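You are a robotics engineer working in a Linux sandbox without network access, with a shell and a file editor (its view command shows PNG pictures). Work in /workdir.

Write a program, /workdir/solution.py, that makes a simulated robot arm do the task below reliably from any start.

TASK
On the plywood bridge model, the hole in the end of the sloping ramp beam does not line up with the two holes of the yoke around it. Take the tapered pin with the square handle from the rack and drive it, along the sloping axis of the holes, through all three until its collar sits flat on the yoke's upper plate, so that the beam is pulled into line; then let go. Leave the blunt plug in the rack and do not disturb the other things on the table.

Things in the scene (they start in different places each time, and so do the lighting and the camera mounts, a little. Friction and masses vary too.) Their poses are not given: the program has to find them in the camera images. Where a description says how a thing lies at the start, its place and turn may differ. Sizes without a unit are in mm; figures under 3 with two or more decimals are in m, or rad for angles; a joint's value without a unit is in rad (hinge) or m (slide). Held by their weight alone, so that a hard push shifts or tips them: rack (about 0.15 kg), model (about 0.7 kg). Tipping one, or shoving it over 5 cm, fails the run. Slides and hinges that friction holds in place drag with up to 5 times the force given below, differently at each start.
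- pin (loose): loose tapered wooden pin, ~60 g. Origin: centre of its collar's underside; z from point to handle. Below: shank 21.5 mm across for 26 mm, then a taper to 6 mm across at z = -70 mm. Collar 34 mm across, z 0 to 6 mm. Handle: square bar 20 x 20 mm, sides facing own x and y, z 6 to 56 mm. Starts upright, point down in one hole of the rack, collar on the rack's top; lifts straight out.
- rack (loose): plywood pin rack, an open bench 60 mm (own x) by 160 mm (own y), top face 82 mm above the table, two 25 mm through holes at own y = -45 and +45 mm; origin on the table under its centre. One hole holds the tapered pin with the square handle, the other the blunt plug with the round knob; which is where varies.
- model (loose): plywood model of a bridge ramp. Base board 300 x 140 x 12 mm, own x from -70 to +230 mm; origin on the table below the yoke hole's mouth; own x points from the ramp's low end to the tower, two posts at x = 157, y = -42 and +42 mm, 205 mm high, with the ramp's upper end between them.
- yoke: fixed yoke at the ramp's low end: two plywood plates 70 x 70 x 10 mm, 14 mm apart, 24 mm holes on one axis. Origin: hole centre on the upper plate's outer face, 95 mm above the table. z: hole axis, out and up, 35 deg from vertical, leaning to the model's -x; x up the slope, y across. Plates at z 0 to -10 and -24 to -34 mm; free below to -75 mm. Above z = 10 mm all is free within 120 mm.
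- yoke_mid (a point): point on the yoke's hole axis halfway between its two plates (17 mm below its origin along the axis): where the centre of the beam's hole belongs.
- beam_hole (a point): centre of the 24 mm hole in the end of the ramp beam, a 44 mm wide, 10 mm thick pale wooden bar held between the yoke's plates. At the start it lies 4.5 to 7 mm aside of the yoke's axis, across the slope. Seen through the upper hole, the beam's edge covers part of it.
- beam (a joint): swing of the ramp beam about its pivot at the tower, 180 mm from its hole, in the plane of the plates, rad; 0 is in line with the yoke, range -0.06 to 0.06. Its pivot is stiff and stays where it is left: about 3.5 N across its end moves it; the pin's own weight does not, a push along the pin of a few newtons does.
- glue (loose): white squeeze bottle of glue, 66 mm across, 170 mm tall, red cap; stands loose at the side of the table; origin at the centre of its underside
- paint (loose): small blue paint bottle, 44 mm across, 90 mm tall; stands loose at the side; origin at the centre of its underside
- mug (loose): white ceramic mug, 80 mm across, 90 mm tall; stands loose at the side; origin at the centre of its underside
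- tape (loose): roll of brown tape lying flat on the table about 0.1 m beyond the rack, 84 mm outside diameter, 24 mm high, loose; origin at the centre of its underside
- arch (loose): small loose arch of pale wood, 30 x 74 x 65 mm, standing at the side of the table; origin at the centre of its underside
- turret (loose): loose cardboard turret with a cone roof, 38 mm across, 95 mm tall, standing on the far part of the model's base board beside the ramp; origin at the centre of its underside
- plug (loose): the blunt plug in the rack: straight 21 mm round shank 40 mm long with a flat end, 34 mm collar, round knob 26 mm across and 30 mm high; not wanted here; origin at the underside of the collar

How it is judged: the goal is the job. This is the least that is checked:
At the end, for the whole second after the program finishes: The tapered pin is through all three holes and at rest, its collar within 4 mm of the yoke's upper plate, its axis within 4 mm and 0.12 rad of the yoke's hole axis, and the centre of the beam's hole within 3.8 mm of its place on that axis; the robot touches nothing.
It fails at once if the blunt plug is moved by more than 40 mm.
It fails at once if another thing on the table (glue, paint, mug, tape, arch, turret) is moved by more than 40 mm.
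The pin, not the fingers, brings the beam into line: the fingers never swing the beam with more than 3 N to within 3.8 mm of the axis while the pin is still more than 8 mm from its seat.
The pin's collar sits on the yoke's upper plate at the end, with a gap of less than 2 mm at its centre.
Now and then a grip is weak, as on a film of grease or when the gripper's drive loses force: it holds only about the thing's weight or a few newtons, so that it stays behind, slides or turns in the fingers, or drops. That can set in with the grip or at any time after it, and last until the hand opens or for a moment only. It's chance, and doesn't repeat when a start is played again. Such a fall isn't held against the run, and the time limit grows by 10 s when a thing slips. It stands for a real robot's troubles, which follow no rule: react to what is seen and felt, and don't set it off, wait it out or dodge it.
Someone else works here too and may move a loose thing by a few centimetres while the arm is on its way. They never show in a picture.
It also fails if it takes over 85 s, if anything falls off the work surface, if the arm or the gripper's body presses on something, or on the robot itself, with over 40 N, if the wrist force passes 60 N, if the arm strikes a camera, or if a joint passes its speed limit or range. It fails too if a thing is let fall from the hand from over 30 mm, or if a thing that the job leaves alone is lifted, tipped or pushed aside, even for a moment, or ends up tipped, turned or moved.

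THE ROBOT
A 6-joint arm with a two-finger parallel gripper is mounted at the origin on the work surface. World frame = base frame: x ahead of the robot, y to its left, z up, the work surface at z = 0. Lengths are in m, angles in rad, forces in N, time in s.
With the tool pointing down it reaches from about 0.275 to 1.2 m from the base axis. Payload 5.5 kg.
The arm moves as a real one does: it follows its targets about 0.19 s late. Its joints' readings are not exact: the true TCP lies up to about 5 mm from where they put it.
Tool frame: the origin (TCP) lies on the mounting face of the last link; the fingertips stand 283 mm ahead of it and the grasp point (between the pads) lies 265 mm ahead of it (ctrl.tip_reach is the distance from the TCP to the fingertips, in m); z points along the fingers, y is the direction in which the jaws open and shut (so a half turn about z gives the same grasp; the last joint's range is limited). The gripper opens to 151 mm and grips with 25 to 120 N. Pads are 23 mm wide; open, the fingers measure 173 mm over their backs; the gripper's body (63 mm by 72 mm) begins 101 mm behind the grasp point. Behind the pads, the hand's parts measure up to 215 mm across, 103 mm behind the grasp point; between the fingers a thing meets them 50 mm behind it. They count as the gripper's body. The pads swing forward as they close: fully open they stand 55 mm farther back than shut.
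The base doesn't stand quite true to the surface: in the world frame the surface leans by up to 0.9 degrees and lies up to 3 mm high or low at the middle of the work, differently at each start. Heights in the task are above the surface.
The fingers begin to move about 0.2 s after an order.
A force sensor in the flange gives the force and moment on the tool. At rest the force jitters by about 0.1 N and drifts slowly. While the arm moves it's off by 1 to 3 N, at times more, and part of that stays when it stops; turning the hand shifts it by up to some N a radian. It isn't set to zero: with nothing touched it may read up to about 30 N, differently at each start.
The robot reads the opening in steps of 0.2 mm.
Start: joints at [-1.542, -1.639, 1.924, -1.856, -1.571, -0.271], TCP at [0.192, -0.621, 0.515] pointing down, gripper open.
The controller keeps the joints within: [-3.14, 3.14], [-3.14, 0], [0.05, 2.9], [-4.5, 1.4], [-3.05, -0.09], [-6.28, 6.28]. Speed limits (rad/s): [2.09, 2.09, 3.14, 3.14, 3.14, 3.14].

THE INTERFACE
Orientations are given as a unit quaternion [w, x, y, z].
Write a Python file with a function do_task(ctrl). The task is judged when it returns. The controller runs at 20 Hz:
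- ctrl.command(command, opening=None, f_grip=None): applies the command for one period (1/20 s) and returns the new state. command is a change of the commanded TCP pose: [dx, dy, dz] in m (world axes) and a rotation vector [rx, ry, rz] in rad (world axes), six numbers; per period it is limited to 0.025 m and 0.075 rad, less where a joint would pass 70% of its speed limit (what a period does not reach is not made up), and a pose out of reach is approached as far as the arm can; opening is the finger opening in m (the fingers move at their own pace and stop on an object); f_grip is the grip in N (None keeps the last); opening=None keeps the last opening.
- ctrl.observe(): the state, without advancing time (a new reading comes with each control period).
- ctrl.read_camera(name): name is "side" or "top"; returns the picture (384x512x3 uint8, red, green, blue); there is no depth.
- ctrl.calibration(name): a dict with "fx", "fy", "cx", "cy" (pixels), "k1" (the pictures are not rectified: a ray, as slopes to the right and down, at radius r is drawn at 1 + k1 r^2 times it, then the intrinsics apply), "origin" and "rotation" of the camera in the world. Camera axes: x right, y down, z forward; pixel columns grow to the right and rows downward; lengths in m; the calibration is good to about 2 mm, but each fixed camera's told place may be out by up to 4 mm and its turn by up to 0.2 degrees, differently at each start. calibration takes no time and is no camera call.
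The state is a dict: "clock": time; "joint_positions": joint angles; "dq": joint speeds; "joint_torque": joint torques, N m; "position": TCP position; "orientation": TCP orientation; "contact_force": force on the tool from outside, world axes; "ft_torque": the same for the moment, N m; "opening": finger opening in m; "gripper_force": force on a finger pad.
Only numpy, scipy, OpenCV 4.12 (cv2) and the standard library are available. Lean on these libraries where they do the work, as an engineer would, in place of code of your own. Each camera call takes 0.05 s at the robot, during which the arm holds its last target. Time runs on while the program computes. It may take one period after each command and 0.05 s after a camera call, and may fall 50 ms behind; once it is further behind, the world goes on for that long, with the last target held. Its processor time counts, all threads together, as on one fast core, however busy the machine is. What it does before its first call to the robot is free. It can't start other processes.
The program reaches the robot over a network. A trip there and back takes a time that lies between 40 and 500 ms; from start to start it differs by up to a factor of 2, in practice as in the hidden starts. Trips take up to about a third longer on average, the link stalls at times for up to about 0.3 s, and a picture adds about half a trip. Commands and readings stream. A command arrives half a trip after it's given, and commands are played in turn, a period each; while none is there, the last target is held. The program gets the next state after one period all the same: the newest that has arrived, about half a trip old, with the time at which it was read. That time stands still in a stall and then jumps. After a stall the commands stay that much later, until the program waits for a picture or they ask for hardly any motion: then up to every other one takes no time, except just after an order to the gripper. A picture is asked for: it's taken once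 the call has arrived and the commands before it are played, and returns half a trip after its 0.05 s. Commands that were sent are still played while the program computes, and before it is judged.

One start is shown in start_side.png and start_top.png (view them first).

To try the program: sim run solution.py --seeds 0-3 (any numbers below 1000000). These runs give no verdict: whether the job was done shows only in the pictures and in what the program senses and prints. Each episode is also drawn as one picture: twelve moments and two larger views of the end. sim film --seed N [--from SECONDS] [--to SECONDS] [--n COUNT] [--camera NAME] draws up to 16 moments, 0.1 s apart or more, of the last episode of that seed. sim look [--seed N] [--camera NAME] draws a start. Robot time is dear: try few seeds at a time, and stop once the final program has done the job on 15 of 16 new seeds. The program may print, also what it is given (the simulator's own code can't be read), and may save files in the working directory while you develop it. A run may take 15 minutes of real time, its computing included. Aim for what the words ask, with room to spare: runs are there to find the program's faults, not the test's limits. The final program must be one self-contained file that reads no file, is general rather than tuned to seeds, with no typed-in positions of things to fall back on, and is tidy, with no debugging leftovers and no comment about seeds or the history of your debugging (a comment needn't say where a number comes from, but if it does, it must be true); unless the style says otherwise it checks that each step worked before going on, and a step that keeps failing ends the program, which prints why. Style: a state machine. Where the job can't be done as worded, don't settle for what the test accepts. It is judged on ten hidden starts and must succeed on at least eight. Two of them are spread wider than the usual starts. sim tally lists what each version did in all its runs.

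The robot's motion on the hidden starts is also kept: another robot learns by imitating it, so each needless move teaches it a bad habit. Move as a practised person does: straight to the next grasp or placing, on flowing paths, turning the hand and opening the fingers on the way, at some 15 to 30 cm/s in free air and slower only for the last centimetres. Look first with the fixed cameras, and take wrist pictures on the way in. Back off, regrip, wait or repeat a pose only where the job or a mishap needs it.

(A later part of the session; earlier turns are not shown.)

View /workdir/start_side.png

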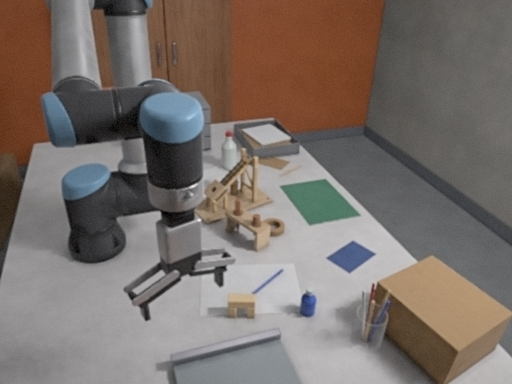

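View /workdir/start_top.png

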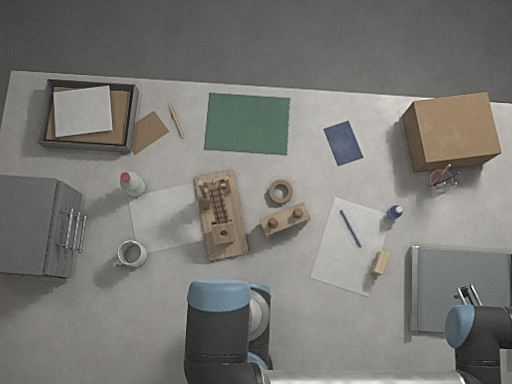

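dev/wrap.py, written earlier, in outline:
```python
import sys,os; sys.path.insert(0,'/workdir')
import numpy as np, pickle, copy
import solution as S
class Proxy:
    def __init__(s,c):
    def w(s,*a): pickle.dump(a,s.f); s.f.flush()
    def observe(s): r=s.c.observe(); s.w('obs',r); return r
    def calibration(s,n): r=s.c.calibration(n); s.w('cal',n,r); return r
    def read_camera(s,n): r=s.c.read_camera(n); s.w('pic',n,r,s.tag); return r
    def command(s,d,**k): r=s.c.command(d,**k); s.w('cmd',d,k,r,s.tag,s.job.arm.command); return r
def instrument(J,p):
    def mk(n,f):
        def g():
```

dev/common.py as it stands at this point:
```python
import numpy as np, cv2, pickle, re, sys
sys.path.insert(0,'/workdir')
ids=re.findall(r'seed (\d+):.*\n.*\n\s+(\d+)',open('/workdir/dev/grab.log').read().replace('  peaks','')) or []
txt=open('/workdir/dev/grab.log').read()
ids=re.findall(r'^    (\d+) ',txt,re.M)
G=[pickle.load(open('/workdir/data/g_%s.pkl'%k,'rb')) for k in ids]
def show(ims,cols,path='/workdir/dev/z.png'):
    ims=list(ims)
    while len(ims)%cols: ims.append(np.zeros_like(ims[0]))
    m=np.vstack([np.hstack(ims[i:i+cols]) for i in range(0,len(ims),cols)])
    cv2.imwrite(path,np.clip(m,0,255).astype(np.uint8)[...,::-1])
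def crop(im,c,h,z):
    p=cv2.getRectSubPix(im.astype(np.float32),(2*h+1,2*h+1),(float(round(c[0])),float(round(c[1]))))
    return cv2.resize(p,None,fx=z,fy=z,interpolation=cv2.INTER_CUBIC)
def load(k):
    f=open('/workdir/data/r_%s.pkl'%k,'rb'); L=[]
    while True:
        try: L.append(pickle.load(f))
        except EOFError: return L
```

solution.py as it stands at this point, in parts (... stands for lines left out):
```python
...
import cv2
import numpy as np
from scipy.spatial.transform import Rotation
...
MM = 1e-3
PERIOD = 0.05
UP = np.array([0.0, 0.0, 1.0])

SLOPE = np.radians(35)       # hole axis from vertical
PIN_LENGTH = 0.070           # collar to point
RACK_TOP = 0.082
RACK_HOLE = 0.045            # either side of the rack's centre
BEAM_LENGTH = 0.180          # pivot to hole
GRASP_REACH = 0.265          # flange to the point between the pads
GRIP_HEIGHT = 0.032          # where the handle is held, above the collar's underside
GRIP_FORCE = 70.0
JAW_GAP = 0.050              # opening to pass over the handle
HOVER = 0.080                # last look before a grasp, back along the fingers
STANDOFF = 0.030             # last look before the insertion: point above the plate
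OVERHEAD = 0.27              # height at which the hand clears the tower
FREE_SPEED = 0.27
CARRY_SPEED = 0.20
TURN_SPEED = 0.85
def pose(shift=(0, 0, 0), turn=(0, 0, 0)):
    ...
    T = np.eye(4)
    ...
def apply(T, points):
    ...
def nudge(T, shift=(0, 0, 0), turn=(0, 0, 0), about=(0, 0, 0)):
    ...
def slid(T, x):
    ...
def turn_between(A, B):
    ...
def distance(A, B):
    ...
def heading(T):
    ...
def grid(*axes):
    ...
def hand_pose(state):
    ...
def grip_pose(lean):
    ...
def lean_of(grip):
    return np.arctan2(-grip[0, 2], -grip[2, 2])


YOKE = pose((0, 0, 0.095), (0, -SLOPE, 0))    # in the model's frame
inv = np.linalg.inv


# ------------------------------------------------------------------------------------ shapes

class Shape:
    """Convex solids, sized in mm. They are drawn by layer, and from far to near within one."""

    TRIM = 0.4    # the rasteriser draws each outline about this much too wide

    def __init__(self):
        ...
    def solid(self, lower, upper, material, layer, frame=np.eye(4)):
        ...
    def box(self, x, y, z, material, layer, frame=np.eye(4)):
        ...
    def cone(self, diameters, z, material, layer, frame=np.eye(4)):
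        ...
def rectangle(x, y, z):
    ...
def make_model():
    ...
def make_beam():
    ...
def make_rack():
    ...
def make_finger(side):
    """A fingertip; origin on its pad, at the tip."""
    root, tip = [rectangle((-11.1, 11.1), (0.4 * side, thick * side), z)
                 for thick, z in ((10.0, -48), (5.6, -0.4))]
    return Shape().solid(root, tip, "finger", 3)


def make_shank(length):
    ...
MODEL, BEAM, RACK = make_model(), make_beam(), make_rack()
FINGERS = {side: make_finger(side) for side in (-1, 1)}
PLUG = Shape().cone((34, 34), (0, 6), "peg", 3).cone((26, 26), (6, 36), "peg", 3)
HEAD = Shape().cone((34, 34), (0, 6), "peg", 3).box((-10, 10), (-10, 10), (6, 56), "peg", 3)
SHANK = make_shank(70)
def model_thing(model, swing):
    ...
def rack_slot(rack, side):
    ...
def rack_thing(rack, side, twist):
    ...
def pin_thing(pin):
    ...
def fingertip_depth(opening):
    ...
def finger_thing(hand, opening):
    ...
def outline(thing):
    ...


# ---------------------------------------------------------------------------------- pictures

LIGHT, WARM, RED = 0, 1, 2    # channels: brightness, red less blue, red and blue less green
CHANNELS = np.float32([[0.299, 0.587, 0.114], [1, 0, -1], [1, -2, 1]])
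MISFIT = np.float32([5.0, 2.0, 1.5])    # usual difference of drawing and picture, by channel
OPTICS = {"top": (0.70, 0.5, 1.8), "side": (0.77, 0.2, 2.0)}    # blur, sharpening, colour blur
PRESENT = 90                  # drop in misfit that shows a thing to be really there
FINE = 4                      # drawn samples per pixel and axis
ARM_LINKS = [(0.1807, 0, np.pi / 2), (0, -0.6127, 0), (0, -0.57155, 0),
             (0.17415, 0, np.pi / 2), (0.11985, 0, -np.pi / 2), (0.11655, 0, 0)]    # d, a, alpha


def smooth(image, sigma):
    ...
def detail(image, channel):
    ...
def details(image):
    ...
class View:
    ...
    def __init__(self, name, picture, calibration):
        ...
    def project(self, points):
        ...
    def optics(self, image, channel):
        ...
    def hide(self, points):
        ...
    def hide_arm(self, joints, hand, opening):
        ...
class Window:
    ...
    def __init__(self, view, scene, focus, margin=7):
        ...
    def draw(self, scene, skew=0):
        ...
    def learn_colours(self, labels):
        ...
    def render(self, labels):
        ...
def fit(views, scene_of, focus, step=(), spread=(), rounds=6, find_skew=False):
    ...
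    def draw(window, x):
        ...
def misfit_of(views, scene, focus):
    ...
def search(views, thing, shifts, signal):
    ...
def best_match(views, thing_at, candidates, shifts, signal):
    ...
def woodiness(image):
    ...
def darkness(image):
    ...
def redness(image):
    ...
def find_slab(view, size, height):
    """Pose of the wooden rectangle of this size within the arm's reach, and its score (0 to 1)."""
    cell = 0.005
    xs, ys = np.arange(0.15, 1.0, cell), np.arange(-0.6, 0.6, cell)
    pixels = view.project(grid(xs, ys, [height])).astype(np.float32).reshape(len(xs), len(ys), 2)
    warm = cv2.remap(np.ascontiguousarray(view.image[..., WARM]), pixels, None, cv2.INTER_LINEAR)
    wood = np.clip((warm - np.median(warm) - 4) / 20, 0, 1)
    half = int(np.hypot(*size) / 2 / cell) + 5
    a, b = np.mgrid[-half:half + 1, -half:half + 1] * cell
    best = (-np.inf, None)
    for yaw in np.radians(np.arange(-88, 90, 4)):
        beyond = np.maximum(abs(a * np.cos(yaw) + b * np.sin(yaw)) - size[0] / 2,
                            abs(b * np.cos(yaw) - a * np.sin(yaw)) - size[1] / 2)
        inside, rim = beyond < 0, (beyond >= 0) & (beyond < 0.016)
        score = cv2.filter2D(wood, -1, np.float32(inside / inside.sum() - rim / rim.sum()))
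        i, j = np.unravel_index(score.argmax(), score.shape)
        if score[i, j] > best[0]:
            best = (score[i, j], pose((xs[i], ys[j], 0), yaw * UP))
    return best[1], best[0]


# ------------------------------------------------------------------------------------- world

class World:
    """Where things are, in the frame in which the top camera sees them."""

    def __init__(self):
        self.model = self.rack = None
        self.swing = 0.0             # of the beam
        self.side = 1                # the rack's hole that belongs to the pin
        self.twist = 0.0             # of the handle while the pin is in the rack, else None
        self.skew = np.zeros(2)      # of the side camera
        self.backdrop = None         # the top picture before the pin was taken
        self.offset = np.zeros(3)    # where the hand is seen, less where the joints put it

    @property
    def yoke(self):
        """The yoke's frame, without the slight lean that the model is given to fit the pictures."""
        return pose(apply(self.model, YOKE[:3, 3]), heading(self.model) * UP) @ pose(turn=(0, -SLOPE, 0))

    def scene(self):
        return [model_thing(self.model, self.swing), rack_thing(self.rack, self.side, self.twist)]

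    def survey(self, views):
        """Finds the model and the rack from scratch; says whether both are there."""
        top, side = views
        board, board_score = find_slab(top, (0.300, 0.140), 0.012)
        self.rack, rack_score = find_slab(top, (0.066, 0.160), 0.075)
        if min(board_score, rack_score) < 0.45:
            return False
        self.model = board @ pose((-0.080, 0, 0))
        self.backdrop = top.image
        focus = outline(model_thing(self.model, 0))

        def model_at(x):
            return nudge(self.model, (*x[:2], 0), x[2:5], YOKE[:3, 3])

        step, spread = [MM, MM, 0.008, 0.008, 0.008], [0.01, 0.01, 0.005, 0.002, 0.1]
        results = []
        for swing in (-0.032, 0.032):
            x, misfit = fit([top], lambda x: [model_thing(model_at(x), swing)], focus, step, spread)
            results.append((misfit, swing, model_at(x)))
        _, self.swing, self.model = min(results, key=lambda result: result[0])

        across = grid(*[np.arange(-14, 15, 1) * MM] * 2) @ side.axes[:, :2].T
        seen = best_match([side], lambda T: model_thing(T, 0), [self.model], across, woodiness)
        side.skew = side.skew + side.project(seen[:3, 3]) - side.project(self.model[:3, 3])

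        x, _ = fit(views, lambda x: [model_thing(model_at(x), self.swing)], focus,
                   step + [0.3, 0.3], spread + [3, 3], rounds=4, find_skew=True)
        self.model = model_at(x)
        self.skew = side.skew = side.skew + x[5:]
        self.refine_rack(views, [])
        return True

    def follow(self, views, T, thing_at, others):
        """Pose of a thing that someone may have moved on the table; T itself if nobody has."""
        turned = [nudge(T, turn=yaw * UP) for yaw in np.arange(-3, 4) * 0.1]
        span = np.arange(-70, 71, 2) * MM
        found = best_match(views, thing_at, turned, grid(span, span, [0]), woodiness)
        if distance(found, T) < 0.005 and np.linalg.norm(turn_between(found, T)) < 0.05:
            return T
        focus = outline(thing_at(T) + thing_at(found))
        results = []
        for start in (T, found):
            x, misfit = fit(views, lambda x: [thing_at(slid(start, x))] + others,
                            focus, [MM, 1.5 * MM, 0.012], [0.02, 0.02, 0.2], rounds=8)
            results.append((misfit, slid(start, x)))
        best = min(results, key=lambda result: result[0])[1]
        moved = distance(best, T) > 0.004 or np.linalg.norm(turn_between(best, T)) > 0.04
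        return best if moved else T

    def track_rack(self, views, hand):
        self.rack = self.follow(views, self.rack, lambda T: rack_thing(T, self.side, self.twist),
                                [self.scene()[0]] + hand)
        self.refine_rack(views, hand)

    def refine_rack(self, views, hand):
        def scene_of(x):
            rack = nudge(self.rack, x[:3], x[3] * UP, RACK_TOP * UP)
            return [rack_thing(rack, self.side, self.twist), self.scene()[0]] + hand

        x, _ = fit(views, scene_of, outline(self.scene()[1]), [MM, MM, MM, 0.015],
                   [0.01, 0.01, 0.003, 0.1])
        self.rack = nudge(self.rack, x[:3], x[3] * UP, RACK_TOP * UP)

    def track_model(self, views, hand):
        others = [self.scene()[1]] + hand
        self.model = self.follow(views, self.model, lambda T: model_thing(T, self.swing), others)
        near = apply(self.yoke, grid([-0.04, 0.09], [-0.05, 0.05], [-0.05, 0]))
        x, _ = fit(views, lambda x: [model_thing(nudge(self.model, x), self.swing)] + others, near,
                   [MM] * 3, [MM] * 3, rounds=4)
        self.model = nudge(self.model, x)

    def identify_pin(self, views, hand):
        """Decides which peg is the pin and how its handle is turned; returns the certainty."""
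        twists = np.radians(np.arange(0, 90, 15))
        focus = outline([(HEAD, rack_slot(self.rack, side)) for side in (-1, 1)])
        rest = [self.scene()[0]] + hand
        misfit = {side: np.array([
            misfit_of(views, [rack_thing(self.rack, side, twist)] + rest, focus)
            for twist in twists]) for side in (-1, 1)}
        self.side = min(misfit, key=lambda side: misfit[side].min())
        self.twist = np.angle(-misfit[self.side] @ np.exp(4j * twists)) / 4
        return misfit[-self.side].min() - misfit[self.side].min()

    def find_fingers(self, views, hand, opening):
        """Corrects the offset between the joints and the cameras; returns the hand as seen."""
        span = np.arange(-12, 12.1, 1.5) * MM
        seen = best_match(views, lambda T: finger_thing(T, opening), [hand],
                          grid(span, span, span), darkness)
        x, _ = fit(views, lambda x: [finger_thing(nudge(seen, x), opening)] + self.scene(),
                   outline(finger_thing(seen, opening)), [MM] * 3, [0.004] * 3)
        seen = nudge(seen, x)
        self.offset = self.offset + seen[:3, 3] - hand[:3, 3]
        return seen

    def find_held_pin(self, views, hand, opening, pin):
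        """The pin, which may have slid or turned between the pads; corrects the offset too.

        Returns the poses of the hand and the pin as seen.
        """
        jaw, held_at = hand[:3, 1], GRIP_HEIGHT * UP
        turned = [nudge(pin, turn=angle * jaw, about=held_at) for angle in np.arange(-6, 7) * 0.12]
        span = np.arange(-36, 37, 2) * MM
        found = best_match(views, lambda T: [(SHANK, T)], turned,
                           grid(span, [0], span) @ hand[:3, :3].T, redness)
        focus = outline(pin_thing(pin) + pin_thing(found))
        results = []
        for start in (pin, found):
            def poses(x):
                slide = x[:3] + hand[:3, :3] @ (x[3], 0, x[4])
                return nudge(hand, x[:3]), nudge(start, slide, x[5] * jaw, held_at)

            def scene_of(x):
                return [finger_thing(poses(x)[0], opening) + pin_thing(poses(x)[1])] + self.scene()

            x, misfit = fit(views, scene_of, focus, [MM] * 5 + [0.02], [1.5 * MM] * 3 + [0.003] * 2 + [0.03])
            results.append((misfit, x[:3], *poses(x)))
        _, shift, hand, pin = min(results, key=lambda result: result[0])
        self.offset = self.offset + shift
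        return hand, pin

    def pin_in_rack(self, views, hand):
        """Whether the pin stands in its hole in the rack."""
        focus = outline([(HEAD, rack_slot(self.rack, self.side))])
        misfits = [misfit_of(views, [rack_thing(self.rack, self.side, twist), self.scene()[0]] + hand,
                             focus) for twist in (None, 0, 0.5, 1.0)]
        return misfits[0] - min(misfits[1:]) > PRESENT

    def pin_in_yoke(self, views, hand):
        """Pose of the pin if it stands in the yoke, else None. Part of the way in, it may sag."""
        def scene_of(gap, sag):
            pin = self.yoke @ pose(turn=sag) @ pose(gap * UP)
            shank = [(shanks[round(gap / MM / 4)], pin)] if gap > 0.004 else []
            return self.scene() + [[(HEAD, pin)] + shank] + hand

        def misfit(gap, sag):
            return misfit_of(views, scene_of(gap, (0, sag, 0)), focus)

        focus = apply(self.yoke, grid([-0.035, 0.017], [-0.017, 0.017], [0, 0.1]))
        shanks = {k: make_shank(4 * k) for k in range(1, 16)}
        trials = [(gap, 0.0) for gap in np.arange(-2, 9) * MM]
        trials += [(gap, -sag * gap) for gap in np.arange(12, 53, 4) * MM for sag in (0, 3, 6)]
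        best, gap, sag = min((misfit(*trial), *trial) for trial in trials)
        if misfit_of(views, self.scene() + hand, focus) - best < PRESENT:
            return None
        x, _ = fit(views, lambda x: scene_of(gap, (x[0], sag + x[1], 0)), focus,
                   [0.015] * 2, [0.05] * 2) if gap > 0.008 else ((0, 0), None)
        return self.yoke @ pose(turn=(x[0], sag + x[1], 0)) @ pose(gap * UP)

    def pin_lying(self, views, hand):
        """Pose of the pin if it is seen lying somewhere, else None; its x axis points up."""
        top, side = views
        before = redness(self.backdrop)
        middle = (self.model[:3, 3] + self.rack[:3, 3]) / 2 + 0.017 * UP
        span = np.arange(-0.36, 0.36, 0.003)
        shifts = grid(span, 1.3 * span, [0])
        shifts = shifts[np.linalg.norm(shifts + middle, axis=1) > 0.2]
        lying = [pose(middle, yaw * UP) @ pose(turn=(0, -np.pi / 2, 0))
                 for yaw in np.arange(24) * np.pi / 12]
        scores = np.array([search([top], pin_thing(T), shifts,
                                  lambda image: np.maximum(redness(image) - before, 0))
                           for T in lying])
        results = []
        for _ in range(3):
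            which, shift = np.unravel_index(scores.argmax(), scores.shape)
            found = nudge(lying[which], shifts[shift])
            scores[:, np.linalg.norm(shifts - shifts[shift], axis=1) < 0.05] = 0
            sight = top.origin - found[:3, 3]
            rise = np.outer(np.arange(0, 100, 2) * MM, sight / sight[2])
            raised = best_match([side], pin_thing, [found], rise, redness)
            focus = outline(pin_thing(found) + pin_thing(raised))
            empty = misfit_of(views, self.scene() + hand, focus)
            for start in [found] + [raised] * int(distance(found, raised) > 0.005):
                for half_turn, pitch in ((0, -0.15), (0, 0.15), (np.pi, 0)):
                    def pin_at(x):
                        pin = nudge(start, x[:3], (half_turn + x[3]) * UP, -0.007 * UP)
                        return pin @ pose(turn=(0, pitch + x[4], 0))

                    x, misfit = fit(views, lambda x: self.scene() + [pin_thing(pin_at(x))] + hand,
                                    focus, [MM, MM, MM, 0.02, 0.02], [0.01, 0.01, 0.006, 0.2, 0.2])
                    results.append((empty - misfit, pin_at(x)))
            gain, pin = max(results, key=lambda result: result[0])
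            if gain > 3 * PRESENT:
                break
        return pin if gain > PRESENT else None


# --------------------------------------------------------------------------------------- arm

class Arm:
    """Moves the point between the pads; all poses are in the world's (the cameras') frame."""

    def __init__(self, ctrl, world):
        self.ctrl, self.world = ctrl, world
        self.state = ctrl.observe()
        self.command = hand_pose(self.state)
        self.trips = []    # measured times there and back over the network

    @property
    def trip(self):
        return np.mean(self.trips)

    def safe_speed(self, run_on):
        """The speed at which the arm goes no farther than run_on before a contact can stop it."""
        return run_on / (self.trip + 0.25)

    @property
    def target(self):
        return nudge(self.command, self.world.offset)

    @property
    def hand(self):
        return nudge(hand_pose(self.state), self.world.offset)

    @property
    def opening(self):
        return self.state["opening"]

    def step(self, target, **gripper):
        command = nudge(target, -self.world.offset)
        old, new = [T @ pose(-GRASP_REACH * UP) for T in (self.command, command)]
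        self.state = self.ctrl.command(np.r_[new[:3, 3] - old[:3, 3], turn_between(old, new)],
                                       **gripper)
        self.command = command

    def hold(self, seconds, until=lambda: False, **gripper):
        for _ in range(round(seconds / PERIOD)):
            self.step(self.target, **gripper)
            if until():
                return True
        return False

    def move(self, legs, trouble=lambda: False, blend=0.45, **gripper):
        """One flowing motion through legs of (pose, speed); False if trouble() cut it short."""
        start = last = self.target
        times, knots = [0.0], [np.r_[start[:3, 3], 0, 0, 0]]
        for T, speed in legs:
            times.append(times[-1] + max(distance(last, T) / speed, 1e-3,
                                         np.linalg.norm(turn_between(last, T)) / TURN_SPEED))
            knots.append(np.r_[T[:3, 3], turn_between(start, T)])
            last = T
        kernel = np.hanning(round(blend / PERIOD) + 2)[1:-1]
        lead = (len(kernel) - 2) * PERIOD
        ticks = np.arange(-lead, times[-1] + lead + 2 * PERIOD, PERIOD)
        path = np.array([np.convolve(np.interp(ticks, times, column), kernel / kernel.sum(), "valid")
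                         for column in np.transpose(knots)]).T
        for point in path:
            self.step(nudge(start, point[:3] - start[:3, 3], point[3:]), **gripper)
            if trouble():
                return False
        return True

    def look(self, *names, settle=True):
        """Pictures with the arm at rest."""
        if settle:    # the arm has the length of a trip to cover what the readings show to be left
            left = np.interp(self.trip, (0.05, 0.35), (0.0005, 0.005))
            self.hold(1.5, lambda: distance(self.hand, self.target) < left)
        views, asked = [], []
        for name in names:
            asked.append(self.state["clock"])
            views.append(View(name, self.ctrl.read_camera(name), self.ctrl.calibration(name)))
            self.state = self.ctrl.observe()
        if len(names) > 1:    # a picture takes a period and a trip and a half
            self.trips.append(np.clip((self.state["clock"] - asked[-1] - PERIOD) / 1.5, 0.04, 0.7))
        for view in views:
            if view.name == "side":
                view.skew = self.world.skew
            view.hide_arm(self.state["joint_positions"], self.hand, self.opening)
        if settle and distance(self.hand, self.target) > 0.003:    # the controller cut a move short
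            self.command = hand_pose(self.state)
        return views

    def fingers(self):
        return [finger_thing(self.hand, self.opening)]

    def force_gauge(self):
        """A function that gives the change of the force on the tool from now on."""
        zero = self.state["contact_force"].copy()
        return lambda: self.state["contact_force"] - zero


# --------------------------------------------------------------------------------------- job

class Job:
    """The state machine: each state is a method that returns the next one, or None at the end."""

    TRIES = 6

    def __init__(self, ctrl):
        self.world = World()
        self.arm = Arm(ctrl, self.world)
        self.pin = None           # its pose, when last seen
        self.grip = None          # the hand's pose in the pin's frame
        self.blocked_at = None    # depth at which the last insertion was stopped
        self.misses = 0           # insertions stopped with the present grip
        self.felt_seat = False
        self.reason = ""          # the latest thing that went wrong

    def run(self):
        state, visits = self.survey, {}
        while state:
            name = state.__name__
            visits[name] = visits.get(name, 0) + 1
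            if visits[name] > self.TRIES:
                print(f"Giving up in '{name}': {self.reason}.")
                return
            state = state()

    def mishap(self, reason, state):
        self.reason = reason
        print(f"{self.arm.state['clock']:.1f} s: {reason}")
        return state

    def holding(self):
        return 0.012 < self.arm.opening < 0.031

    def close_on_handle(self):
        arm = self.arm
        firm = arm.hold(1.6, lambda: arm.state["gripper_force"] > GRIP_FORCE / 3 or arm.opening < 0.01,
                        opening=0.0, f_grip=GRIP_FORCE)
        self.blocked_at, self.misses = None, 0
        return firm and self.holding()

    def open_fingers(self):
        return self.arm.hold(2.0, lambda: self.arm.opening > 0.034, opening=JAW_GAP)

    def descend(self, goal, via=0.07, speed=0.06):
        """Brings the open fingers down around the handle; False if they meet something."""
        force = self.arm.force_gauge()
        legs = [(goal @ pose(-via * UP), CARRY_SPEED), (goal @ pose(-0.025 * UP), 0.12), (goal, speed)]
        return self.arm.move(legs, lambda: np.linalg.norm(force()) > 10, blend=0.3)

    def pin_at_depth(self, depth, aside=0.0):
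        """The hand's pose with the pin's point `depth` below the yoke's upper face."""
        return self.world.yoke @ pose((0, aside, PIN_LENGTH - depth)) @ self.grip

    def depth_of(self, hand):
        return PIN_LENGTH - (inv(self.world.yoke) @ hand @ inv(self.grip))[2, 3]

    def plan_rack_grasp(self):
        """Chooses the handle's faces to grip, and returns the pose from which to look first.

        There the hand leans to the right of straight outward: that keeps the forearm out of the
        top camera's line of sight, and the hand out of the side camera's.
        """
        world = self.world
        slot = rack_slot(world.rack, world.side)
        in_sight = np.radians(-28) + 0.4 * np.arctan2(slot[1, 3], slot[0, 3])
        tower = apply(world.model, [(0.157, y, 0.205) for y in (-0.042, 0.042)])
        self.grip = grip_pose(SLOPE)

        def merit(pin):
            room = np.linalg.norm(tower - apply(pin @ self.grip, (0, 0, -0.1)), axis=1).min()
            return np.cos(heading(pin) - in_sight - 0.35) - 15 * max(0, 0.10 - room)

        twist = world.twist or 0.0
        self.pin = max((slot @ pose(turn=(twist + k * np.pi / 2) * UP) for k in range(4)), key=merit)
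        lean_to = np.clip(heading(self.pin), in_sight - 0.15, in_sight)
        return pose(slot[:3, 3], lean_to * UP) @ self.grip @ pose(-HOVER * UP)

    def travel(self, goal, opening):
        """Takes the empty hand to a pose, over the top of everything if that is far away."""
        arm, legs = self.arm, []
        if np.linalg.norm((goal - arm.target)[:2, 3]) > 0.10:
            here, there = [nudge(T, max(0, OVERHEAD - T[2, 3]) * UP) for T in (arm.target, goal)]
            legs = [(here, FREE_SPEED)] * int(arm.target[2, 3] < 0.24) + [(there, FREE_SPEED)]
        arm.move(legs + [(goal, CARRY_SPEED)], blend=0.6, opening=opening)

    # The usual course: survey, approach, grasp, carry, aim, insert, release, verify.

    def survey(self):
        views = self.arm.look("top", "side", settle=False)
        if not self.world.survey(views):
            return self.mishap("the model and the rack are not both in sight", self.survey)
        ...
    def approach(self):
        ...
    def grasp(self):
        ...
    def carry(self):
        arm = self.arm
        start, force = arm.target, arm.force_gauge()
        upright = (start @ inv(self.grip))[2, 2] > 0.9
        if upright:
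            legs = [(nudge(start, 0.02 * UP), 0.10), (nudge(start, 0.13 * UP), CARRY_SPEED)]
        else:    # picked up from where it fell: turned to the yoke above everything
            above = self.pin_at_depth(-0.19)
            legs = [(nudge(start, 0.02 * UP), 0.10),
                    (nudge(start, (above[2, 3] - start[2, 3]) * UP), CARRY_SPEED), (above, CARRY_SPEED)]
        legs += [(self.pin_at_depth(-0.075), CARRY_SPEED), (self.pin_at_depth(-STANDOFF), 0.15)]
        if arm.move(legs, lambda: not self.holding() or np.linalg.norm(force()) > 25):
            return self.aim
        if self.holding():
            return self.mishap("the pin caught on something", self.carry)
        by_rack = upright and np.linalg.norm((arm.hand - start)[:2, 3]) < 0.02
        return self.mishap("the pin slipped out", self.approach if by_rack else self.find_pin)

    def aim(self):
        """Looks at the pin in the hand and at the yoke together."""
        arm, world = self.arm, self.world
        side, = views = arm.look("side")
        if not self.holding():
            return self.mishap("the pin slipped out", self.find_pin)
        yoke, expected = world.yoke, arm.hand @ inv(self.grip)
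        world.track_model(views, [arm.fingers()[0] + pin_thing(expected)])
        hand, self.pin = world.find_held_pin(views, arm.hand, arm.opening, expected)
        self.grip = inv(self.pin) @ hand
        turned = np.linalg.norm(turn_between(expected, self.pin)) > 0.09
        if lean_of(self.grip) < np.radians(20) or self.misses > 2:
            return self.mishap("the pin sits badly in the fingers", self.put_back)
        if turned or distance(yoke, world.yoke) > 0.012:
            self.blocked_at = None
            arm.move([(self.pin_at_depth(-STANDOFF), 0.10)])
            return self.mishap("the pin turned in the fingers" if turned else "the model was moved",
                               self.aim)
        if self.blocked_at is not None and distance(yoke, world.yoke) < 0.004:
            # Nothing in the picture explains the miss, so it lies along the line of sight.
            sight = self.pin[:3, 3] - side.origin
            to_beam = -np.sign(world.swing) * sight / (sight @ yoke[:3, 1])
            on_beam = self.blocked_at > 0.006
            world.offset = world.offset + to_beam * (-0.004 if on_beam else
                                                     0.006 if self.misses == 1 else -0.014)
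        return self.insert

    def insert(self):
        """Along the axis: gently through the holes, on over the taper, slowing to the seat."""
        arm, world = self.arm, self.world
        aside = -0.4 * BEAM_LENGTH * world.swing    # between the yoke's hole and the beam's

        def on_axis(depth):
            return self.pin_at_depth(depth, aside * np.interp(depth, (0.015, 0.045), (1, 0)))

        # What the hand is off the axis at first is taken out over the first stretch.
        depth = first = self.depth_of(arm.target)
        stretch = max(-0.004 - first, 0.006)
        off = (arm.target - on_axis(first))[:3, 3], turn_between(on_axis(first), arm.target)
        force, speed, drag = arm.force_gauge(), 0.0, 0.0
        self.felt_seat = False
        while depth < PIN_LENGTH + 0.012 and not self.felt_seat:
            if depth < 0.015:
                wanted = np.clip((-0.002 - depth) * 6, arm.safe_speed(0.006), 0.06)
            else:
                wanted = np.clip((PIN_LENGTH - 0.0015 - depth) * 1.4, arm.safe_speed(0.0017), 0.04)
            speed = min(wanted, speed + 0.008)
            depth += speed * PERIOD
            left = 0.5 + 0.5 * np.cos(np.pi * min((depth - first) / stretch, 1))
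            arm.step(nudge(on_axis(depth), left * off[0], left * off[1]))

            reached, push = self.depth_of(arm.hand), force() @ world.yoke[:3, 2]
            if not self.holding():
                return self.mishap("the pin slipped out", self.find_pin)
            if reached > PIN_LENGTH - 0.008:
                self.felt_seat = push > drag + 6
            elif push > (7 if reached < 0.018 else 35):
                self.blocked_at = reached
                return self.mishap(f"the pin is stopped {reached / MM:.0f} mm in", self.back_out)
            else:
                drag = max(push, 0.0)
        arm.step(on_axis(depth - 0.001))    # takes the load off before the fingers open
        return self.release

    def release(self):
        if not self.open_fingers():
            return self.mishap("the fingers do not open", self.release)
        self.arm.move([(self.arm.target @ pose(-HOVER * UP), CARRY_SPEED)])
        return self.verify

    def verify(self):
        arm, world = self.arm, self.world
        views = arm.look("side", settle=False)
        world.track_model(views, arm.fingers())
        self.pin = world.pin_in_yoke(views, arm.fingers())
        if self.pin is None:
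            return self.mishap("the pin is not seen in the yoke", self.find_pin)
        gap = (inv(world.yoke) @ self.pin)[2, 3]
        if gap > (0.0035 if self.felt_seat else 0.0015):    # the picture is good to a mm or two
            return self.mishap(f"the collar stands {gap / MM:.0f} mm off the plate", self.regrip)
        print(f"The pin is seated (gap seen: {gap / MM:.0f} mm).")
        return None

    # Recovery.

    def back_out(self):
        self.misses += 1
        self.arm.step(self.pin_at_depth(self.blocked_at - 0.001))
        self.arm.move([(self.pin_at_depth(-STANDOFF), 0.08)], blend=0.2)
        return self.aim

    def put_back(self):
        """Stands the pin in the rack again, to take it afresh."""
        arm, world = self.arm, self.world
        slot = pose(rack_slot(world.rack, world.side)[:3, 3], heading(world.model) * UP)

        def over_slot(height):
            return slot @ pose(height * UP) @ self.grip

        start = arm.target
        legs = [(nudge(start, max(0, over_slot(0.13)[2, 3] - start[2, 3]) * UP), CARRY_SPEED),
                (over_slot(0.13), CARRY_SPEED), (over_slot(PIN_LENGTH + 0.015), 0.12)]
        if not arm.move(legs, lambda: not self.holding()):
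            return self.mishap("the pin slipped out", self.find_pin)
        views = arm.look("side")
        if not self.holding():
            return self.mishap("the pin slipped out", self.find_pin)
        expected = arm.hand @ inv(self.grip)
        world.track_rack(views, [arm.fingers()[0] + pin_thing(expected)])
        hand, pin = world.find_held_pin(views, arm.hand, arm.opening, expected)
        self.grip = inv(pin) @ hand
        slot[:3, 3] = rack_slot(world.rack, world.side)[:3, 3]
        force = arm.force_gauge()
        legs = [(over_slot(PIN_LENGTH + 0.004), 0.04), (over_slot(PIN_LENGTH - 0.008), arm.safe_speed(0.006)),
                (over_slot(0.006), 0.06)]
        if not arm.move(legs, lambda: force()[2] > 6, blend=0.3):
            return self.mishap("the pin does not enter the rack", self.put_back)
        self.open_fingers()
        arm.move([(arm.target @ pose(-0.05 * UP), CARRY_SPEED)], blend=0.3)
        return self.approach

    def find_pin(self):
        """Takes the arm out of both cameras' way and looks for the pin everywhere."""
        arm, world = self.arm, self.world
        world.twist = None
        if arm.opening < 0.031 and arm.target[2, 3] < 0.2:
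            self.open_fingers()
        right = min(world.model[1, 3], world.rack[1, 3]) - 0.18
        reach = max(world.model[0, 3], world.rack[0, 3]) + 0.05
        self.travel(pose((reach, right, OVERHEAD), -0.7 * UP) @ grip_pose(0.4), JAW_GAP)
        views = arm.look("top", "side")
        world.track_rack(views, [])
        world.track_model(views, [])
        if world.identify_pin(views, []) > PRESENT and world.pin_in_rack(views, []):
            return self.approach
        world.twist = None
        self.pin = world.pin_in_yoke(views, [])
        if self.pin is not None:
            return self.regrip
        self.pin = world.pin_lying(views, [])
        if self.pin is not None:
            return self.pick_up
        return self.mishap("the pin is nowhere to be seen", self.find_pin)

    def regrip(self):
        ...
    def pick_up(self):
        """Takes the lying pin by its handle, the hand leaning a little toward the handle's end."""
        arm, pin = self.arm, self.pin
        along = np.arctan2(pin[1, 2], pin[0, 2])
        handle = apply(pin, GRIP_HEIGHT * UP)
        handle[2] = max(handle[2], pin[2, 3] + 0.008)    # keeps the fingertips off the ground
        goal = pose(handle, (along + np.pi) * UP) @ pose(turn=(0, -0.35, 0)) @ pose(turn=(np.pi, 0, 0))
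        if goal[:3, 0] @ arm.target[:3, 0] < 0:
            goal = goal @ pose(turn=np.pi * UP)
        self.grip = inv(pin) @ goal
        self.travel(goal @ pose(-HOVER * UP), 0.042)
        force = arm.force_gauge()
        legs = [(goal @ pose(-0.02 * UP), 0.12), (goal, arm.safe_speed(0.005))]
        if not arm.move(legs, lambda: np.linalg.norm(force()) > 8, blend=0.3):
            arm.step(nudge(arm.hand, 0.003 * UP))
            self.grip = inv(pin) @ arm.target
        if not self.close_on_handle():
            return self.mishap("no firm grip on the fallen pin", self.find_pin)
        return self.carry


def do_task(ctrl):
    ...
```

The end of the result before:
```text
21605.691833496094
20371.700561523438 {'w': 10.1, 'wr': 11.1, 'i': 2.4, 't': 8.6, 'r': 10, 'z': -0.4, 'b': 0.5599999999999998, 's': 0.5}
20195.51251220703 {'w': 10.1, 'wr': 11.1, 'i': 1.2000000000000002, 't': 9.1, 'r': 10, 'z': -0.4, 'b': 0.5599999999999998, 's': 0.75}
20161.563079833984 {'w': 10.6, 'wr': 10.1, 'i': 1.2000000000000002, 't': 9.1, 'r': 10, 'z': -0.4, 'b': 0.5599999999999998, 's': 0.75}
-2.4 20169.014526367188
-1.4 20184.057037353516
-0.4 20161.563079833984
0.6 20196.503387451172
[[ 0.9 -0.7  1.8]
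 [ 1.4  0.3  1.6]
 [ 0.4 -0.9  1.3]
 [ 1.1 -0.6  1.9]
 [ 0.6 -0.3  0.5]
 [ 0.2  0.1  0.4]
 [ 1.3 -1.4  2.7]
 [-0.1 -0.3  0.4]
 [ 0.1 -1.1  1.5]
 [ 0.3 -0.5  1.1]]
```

```bash
cd /workdir; python3 - <<'E'
s=open('solution.py').read()
def rep(a,b,n=1):
    global s
    assert s.count(a)>=1,a
    s=s.replace(a,b)
def between(a,b,new):
    global s
    i=s.index(a); j=s.index(b,i); s=s[:i]+new+s[j:]
rep('''rectangle((-11.1, 11.1), (0.4 * side, thick * side), z)
                 for thick, z in ((10.0, -48), (5.6, -0.4))]''','''rectangle((-10.7, 10.7), (side, thick * side), z)
                 for thick, z in ((10.0, -48), (9.0, -0.4))]''')
rep('"top": (0.70, 0.5, 1.8)','"top": (0.63, 0.6, 1.8)')
rep("GRIP_HEIGHT = 0.032","GRIP_HEIGHT = 0.034")
between("    def force_gauge","# ------------------------------------------------------------------------------------"+"--- job",'''    def tare(self):
        self.zero = self.state["contact_force"].copy()

    @property
    def force(self):
        return self.state["contact_force"] - self.zero


''')
rep("        self.trips = []","        self.tare()\n        self.trips = []")
rep("        self.felt_seat = False\n        self.reason","        self.reason")
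between("    def close_on_handle","    def open_fingers",'''    def firm(self):
        return self.arm.state["gripper_force"] > 0.6 * GRIP_FORCE

    def close_on_handle(self):
        arm = self.arm
        arm.hold(1.6, lambda: self.firm() or arm.opening < 0.01, opening=0.0, f_grip=GRIP_FORCE)
        self.blocked_at, self.misses = None, 0
        return self.firm() and self.holding()

''')
between("    def descend","    def pin_at_depth",'''    def descend(self, goal):
        """Brings the open fingers down around the handle; False if they meet something."""
        self.arm.tare()
        legs = [(goal @ pose(-0.07 * UP), CARRY_SPEED), (goal @ pose(-0.025 * UP), 0.12), (goal, 0.06)]
        return self.arm.move(legs, lambda: np.linalg.norm(self.arm.force) > 10, blend=0.3)

''')
rep("start, force = arm.target, arm.force_gauge()","start = arm.target")
rep('''lambda: not self.holding() or np.linalg.norm(force()) > 25):
            return self.aim
        if self.holding():
            return self.mishap("the pin caught on something", self.carry)
''','''lambda: not self.holding()):
            return self.aim
''')
rep('''0.006 if self.misses == 1 else -0.014)
''','''0.006 if self.misses == 1 else -0.014)
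        arm.tare()
''')
between("        force, speed, drag = arm.force_gauge()","    def release",'''        speed, was_firm = 0.0, self.firm()
        drag = 0.0 if first < 0.05 else 12.0    # what it takes to slide the pin; felt on the way in
        while depth < PIN_LENGTH + 0.015:
            if depth < 0.015:
                wanted = np.clip((-0.002 - depth) * 6, arm.safe_speed(0.006), 0.06)
            else:
                wanted = np.clip((PIN_LENGTH - 0.003 - depth) * 1.5, arm.safe_speed(0.0017), 0.04)
            speed = min(wanted, speed + 0.008)
            depth += speed * PERIOD
            left = 0.5 + 0.5 * np.cos(np.pi * min((depth - first) / stretch, 1))
            arm.step(nudge(on_axis(depth), left * off[0], left * off[1]))

            reached, push = self.depth_of(arm.hand), arm.force @ world.yoke[:3, 2]
            if not self.holding():
                return self.mishap("the pin slipped out", self.find_pin)
            if reached < 0 and was_firm and not self.firm():
                return self.mishap("the grip weakened", self.back_out)
            if reached > PIN_LENGTH - 0.009:
                if push > drag + 6:
                    arm.step(on_axis(depth - 0.001))    # eases off before the fingers open
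                    return self.release
            elif push > np.interp(reached, (0.008, 0.016, 0.024), (3.5, 8, 35)) and first < 0 or push > 35:
                self.blocked_at = reached
                self.misses += 1
                return self.mishap(f"the pin is stopped {reached / MM:.0f} mm in", self.back_out)
            elif first < 0.05:
                drag = max(push, 0.0)
        return self.mishap("no seat is felt", self.back_out)

''')
between("        if self.pin is None:\n            return self.mishap(\"the pin is not seen in the yoke\"","    def put_back",'''        if self.pin is None:
            return self.mishap("the pin is not seen in the yoke", self.find_pin)
        return self.judge

    def judge(self):
        gap = (inv(self.world.yoke) @ self.pin)[2, 3]
        if gap > 0.0025:    # the pictures give it to about 1 mm
            return self.mishap(f"the collar stands {gap / MM:.0f} mm off the plate", self.regrip)
        print("The pin is seated.")
        return None

    # Recovery.

    def back_out(self):
        arm = self.arm
        arm.step(self.pin_at_depth(min(self.depth_of(arm.hand), self.depth_of(arm.target))))
        arm.move([(self.pin_at_depth(-STANDOFF), 0.08)], blend=0.2)
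        return self.aim

''')
rep('''        force = arm.force_gauge()
        legs = [(over_slot(PIN_LENGTH + 0.004)''','''        arm.tare()
        legs = [(over_slot(PIN_LENGTH + 0.004)''')
rep("lambda: force()[2] > 6","lambda: arm.force[2] > 6")
rep('''        if self.pin is not None:
            return self.regrip''','''        if self.pin is not None:
            return self.judge''')
between("        self.travel(goal @ pose(-HOVER * UP), 0.042)","            arm.step(nudge(arm.hand, 0.003",'''        self.travel(nudge(goal, 0.06 * UP), 0.042)
        self.world.find_fingers(arm.look("side"), arm.hand, arm.opening)
        arm.tare()
        legs = [(nudge(goal, 0.022 * UP), 0.10), (goal, arm.safe_speed(0.006))]
        if not arm.move(legs, lambda: np.linalg.norm(arm.force) > 6, blend=0.3):
''')
rep("        self.blocked_at = None    #","        self.blocked_at = None    #")
rep('''        arm.tare()
        return self.insert''','''        self.blocked_at = None
        arm.tare()
        return self.insert''')
rep("survey, approach, grasp, carry, aim, insert, release, verify.","survey, approach, grasp, carry, aim, insert, release, verify, judge.")
open('solution.py','w').write(s)
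E
sed -i "s/back_out'/back_out judge'/" dev/wrap.py
cat > dev/inj.py <<'E'
"""wrap.py plus one injected loss of grip: the fingers part briefly, hidden from the program"""
import sys; sys.path.insert(0,'/workdir/dev')
from wrap import *
import json
PLAN=json.load(open('/workdir/dev/plan.json'))
class Inj(Proxy):
    n=0; t=None
    def command(s,d,**k):
        st,at=PLAN.get(s.k,PLAN['*'])
        if s.tag==st and s.t is None:
            s.n+=1
            if s.n>=at: s.t=0; print('   inject'); k=dict(k,opening=.036)
        elif s.t is not None:
            s.t+=1
            if s.t==9: k=dict(k,opening=0.)
        r=Proxy.command(s,d,**k)
        if s.t is not None and s.t<32 and r['opening']>.0175 and s.tag==st: r=dict(r,opening=.0177,gripper_force=70.)
        return r
def do_task(ctrl):
    p=Inj(ctrl); J=S.Job(p); instrument(J,p); J.run()
E
echo '{"1892702":["carry",1],"1959049":["carry",34],"1787562":["carry",52],"*":["insert",62]}' > dev/plan.json
sim run dev/inj.py --seeds 0-3 | tee dev/last.log
```

```text
seed 0: ran (28.97 s, 1.87 s of it while the program computed)
  peaks (forces smoothed over 0.04 s; joint_speed as a share of its limit): {'wrist_N': 30.7, 'joint_speed': 0.27}
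  printed:
    id 1892702
      0.0 survey yoke [450.9 190.3  95. ] sw 0.032 rack [422.5 -94.3  -0.5] side -1 tw 41 off [0. 0. 0.] trip 0.29
      0.8 approach yoke [450.7 190.2  95.7] sw 0.032 rack [422.1 -94.1  -0.5] side -1 tw 45 off [ 4.1  0.6 -4.9] trip 0.29
      6.0 grasp open 21.1 gf 69
       inject
    9.8 s: the pin slipped out
      8.6 carry open 8.3 gf 0
      9.8 approach yoke [450.7 190.2  95.9] sw 0.032 rack [421.8 -94.4  -0.4] side -1 tw 43 off [ 3.7  0.8 -4.9] trip 0.29
     12.3 grasp open 20.6 gf 69
     15.0 carry open 20.6 gf 69
     18.3 aim yoke [450.4 191.2  95.2] sw 0.032 rack [421.8 -94.4  -0.4] side -1 tw None off [ 3.5  1.1 -3.9] trip 0.29 grip [-1.7 -0.  32.7] 34.3
     19.2 insert open 20.6 gf 71
     25.0 release 
     26.6 verify yoke [451.2 191.5  95.7] sw 0.032 rack [421.8 -94.4  -0.4] side -1 tw None off [ 3.5  1.1 -3.9] trip 0.29
    The pin is seated.
     27.3 judge 
seed 1: stopped at 53.43 s: the force at the wrist passed 60 N (53.43 s, 3.64 s of it while the program computed)
  peaks (forces smoothed over 0.04 s; joint_speed as a share of its limit): {'wrist_N': 60.42, 'joint_speed': 0.37}
  printed:
    id 1959049
      0.0 survey yoke [ 440.8 -200.6   95. ] sw 0.032 rack [558.   64.9  -0.2] side 1 tw -20 off [0. 0. 0.] trip 0.31
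      0.8 approach yoke [ 441.7 -200.4   94.7] sw 0.032 rack [557.3  65.4   0.3] side 1 tw -19 off [-6.1  8.2 -1. ] trip 0.29
      6.8 grasp open 18.1 gf 68
       inject
    11.7 s: the pin slipped out
      8.9 carry open 8.3 gf 0
     11.7 find_pin 
     14.8 approach yoke [ 442.  -200.1   94.4] sw 0.032 rack [557.9  65.6  -0.4] side -1 tw 26 off [-5.7  8.7 -1.6] trip 0.29
     18.9 grasp open 23.3 gf 45
     22.0 carry open 21.5 gf 71
     25.1 aim yoke [ 441.5 -200.6   94.6] sw 0.032 rack [557.9  65.6  -0.4] side -1 tw None off [-5.5  9.1 -1.4] trip 0.29 grip [ 1.6  0.  32.4] 35.5
    30.0 s: the pin is stopped 44 mm in
     26.1 insert open 21.5 gf 76
     30.0 back_out 
    33.3 s: the pin turned in the fingers
     31.1 aim yoke [ 452.7 -197.5   94.4] sw 0.032 rack [557.9  65.6  -0.4] side -1 tw None off [-5.3  8.9 -2. ] trip 0.29 grip [ 0.2  0.  38. ] 42.8
     33.3 aim yoke [ 452.8 -197.4   94.4] sw 0.032 rack [557.9  65.6  -0.4] side -1 tw None off [-4.9  9.8 -2.7] trip 0.29 grip [ 0.9  0.  34.1] 42.9
    38.0 s: the pin is stopped 48 mm in
     34.0 insert open 21.5 gf 80
     38.0 back_out 
     39.2 aim yoke [ 461.  -195.7   94.6] sw 0.032 rack [557.9  65.6  -0.4] side -1 tw None off [-4.7  9.6 -2.5] trip 0.29 grip [ 0.2  0.  33.6] 44.3
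    44.7 s: the pin is stopped 52 mm in
     40.1 insert open 21.5 gf 83
     44.7 back_out 
    46.9 s: the pin sits badly in the fingers
     46.0 aim yoke [ 473.  -193.2   94.6] sw 0.032 rack [557.9  65.6  -0.4] side -1 tw None off [-4.7  9.5 -2.8] trip 0.29 grip [-1.4  0.  32.6] 45.8
seed 2: ran (46.65 s, 3.13 s of it while the program computed)
  peaks (forces smoothed over 0.04 s; joint_speed as a share of its limit): {'wrist_N': 9.44, 'joint_speed': 0.27}
  printed:
    id 1787562
      0.0 survey yoke [489.5 129.2  95. ] sw 0.032 rack [ 525.7 -107.5    0.3] side 1 tw -4 off [0. 0. 0.] trip 0.23
      0.7 approach yoke [489.5 129.1  95.4] sw 0.032 rack [ 525.6 -107.5    0.3] side 1 tw -7 off [ 6.6  0.4 -0.6] trip 0.23
      5.8 grasp open 17.7 gf 69
       inject
      8.0 carry open 17.7 gf 70
     10.8 aim yoke [489.3 129.1  95.4] sw 0.032 rack [ 525.6 -107.5    0.3] side 1 tw None off [ 5.3 -0.2 -2. ] trip 0.23 grip [ 0.2  0.  34.3] 35.0
    11.8 s: the pin slipped out
     11.6 insert open 0.0 gf 0
     11.8 find_pin 
     15.4 approach yoke [489.5 129.   95.5] sw 0.032 rack [ 525.9 -107.    -0.2] side 1 tw 19 off [ 6.3  0.3 -1. ] trip 0.23
    22.1 s: no firm grip on the handle
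     18.7 grasp open 38.3 gf 0
     22.1 approach yoke [489.5 129.   95.5] sw 0.032 rack [ 526.2 -106.6   -0.6] side 1 tw 18 off [ 6.3  0.5 -0.7] trip 0.23
    27.7 s: no firm grip on the handle
     24.2 grasp open 38.3 gf 0
     27.7 approach yoke [489.5 129.   95.6] sw 0.032 rack [ 526.2 -106.7   -0.6] side 1 tw 22 off [ 6.   0.6 -1.1] trip 0.23
    33.3 s: no firm grip on the handle
     29.9 grasp open 34.3 gf 0
     33.3 approach yoke [489.5 129.   95.6] sw 0.032 rack [ 526.2 -106.8   -0.6] side 1 tw 25 off [ 6.3  0.4 -1.2] trip 0.23
    39.2 s: no firm grip on the handle
     35.6 grasp open 38.3 gf 0
     39.2 approach yoke [489.5 129.1  95.5] sw 0.032 rack [ 526.2 -106.7   -0.8] side 1 tw 27 off [ 6.2  0.5 -0.9] trip 0.23
    45.1 s: no firm grip on the handle
     41.5 grasp open 35.6 gf 0
    Giving up in 'approach': no firm grip on the handle.
seed 3: stopped at 18.86 s: the force at the wrist passed 60 N (18.86 s, 1.1 s of it while the program computed)
  peaks (forces smoothed over 0.04 s; joint_speed as a share of its limit): {'wrist_N': 60.83, 'joint_speed': 0.33}
  printed:
    id 1702299
      0.0 survey yoke [ 433.  -166.6   95. ] sw 0.032 rack [559.3  71.1   0.1] side -1 tw -3 off [0. 0. 0.] trip 0.43
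      1.1 approach yoke [ 432.5 -167.1   95.1] sw 0.032 rack [559.   71.4   0.1] side -1 tw -1 off [ 0.1 -3.5  2. ] trip 0.42
      7.4 grasp open 17.7 gf 69
      9.8 carry open 17.7 gf 69
     12.7 aim yoke [ 432.5 -167.    95. ] sw 0.032 rack [559.   71.4   0.1] side -1 tw None off [ 0.3 -2.8  2.7] trip 0.42 grip [ 0.3 -0.  33.7] 35.2
       inject
seed 0 drawn, picture: /workdir/pics/film_34_0.png
seed 1 drawn, picture: /workdir/pics/film_34_1.png
seed 2 drawn, picture: /workdir/pics/film_34_2.png
seed 3 drawn, picture: /workdir/pics/film_34_3.png
4 run
```

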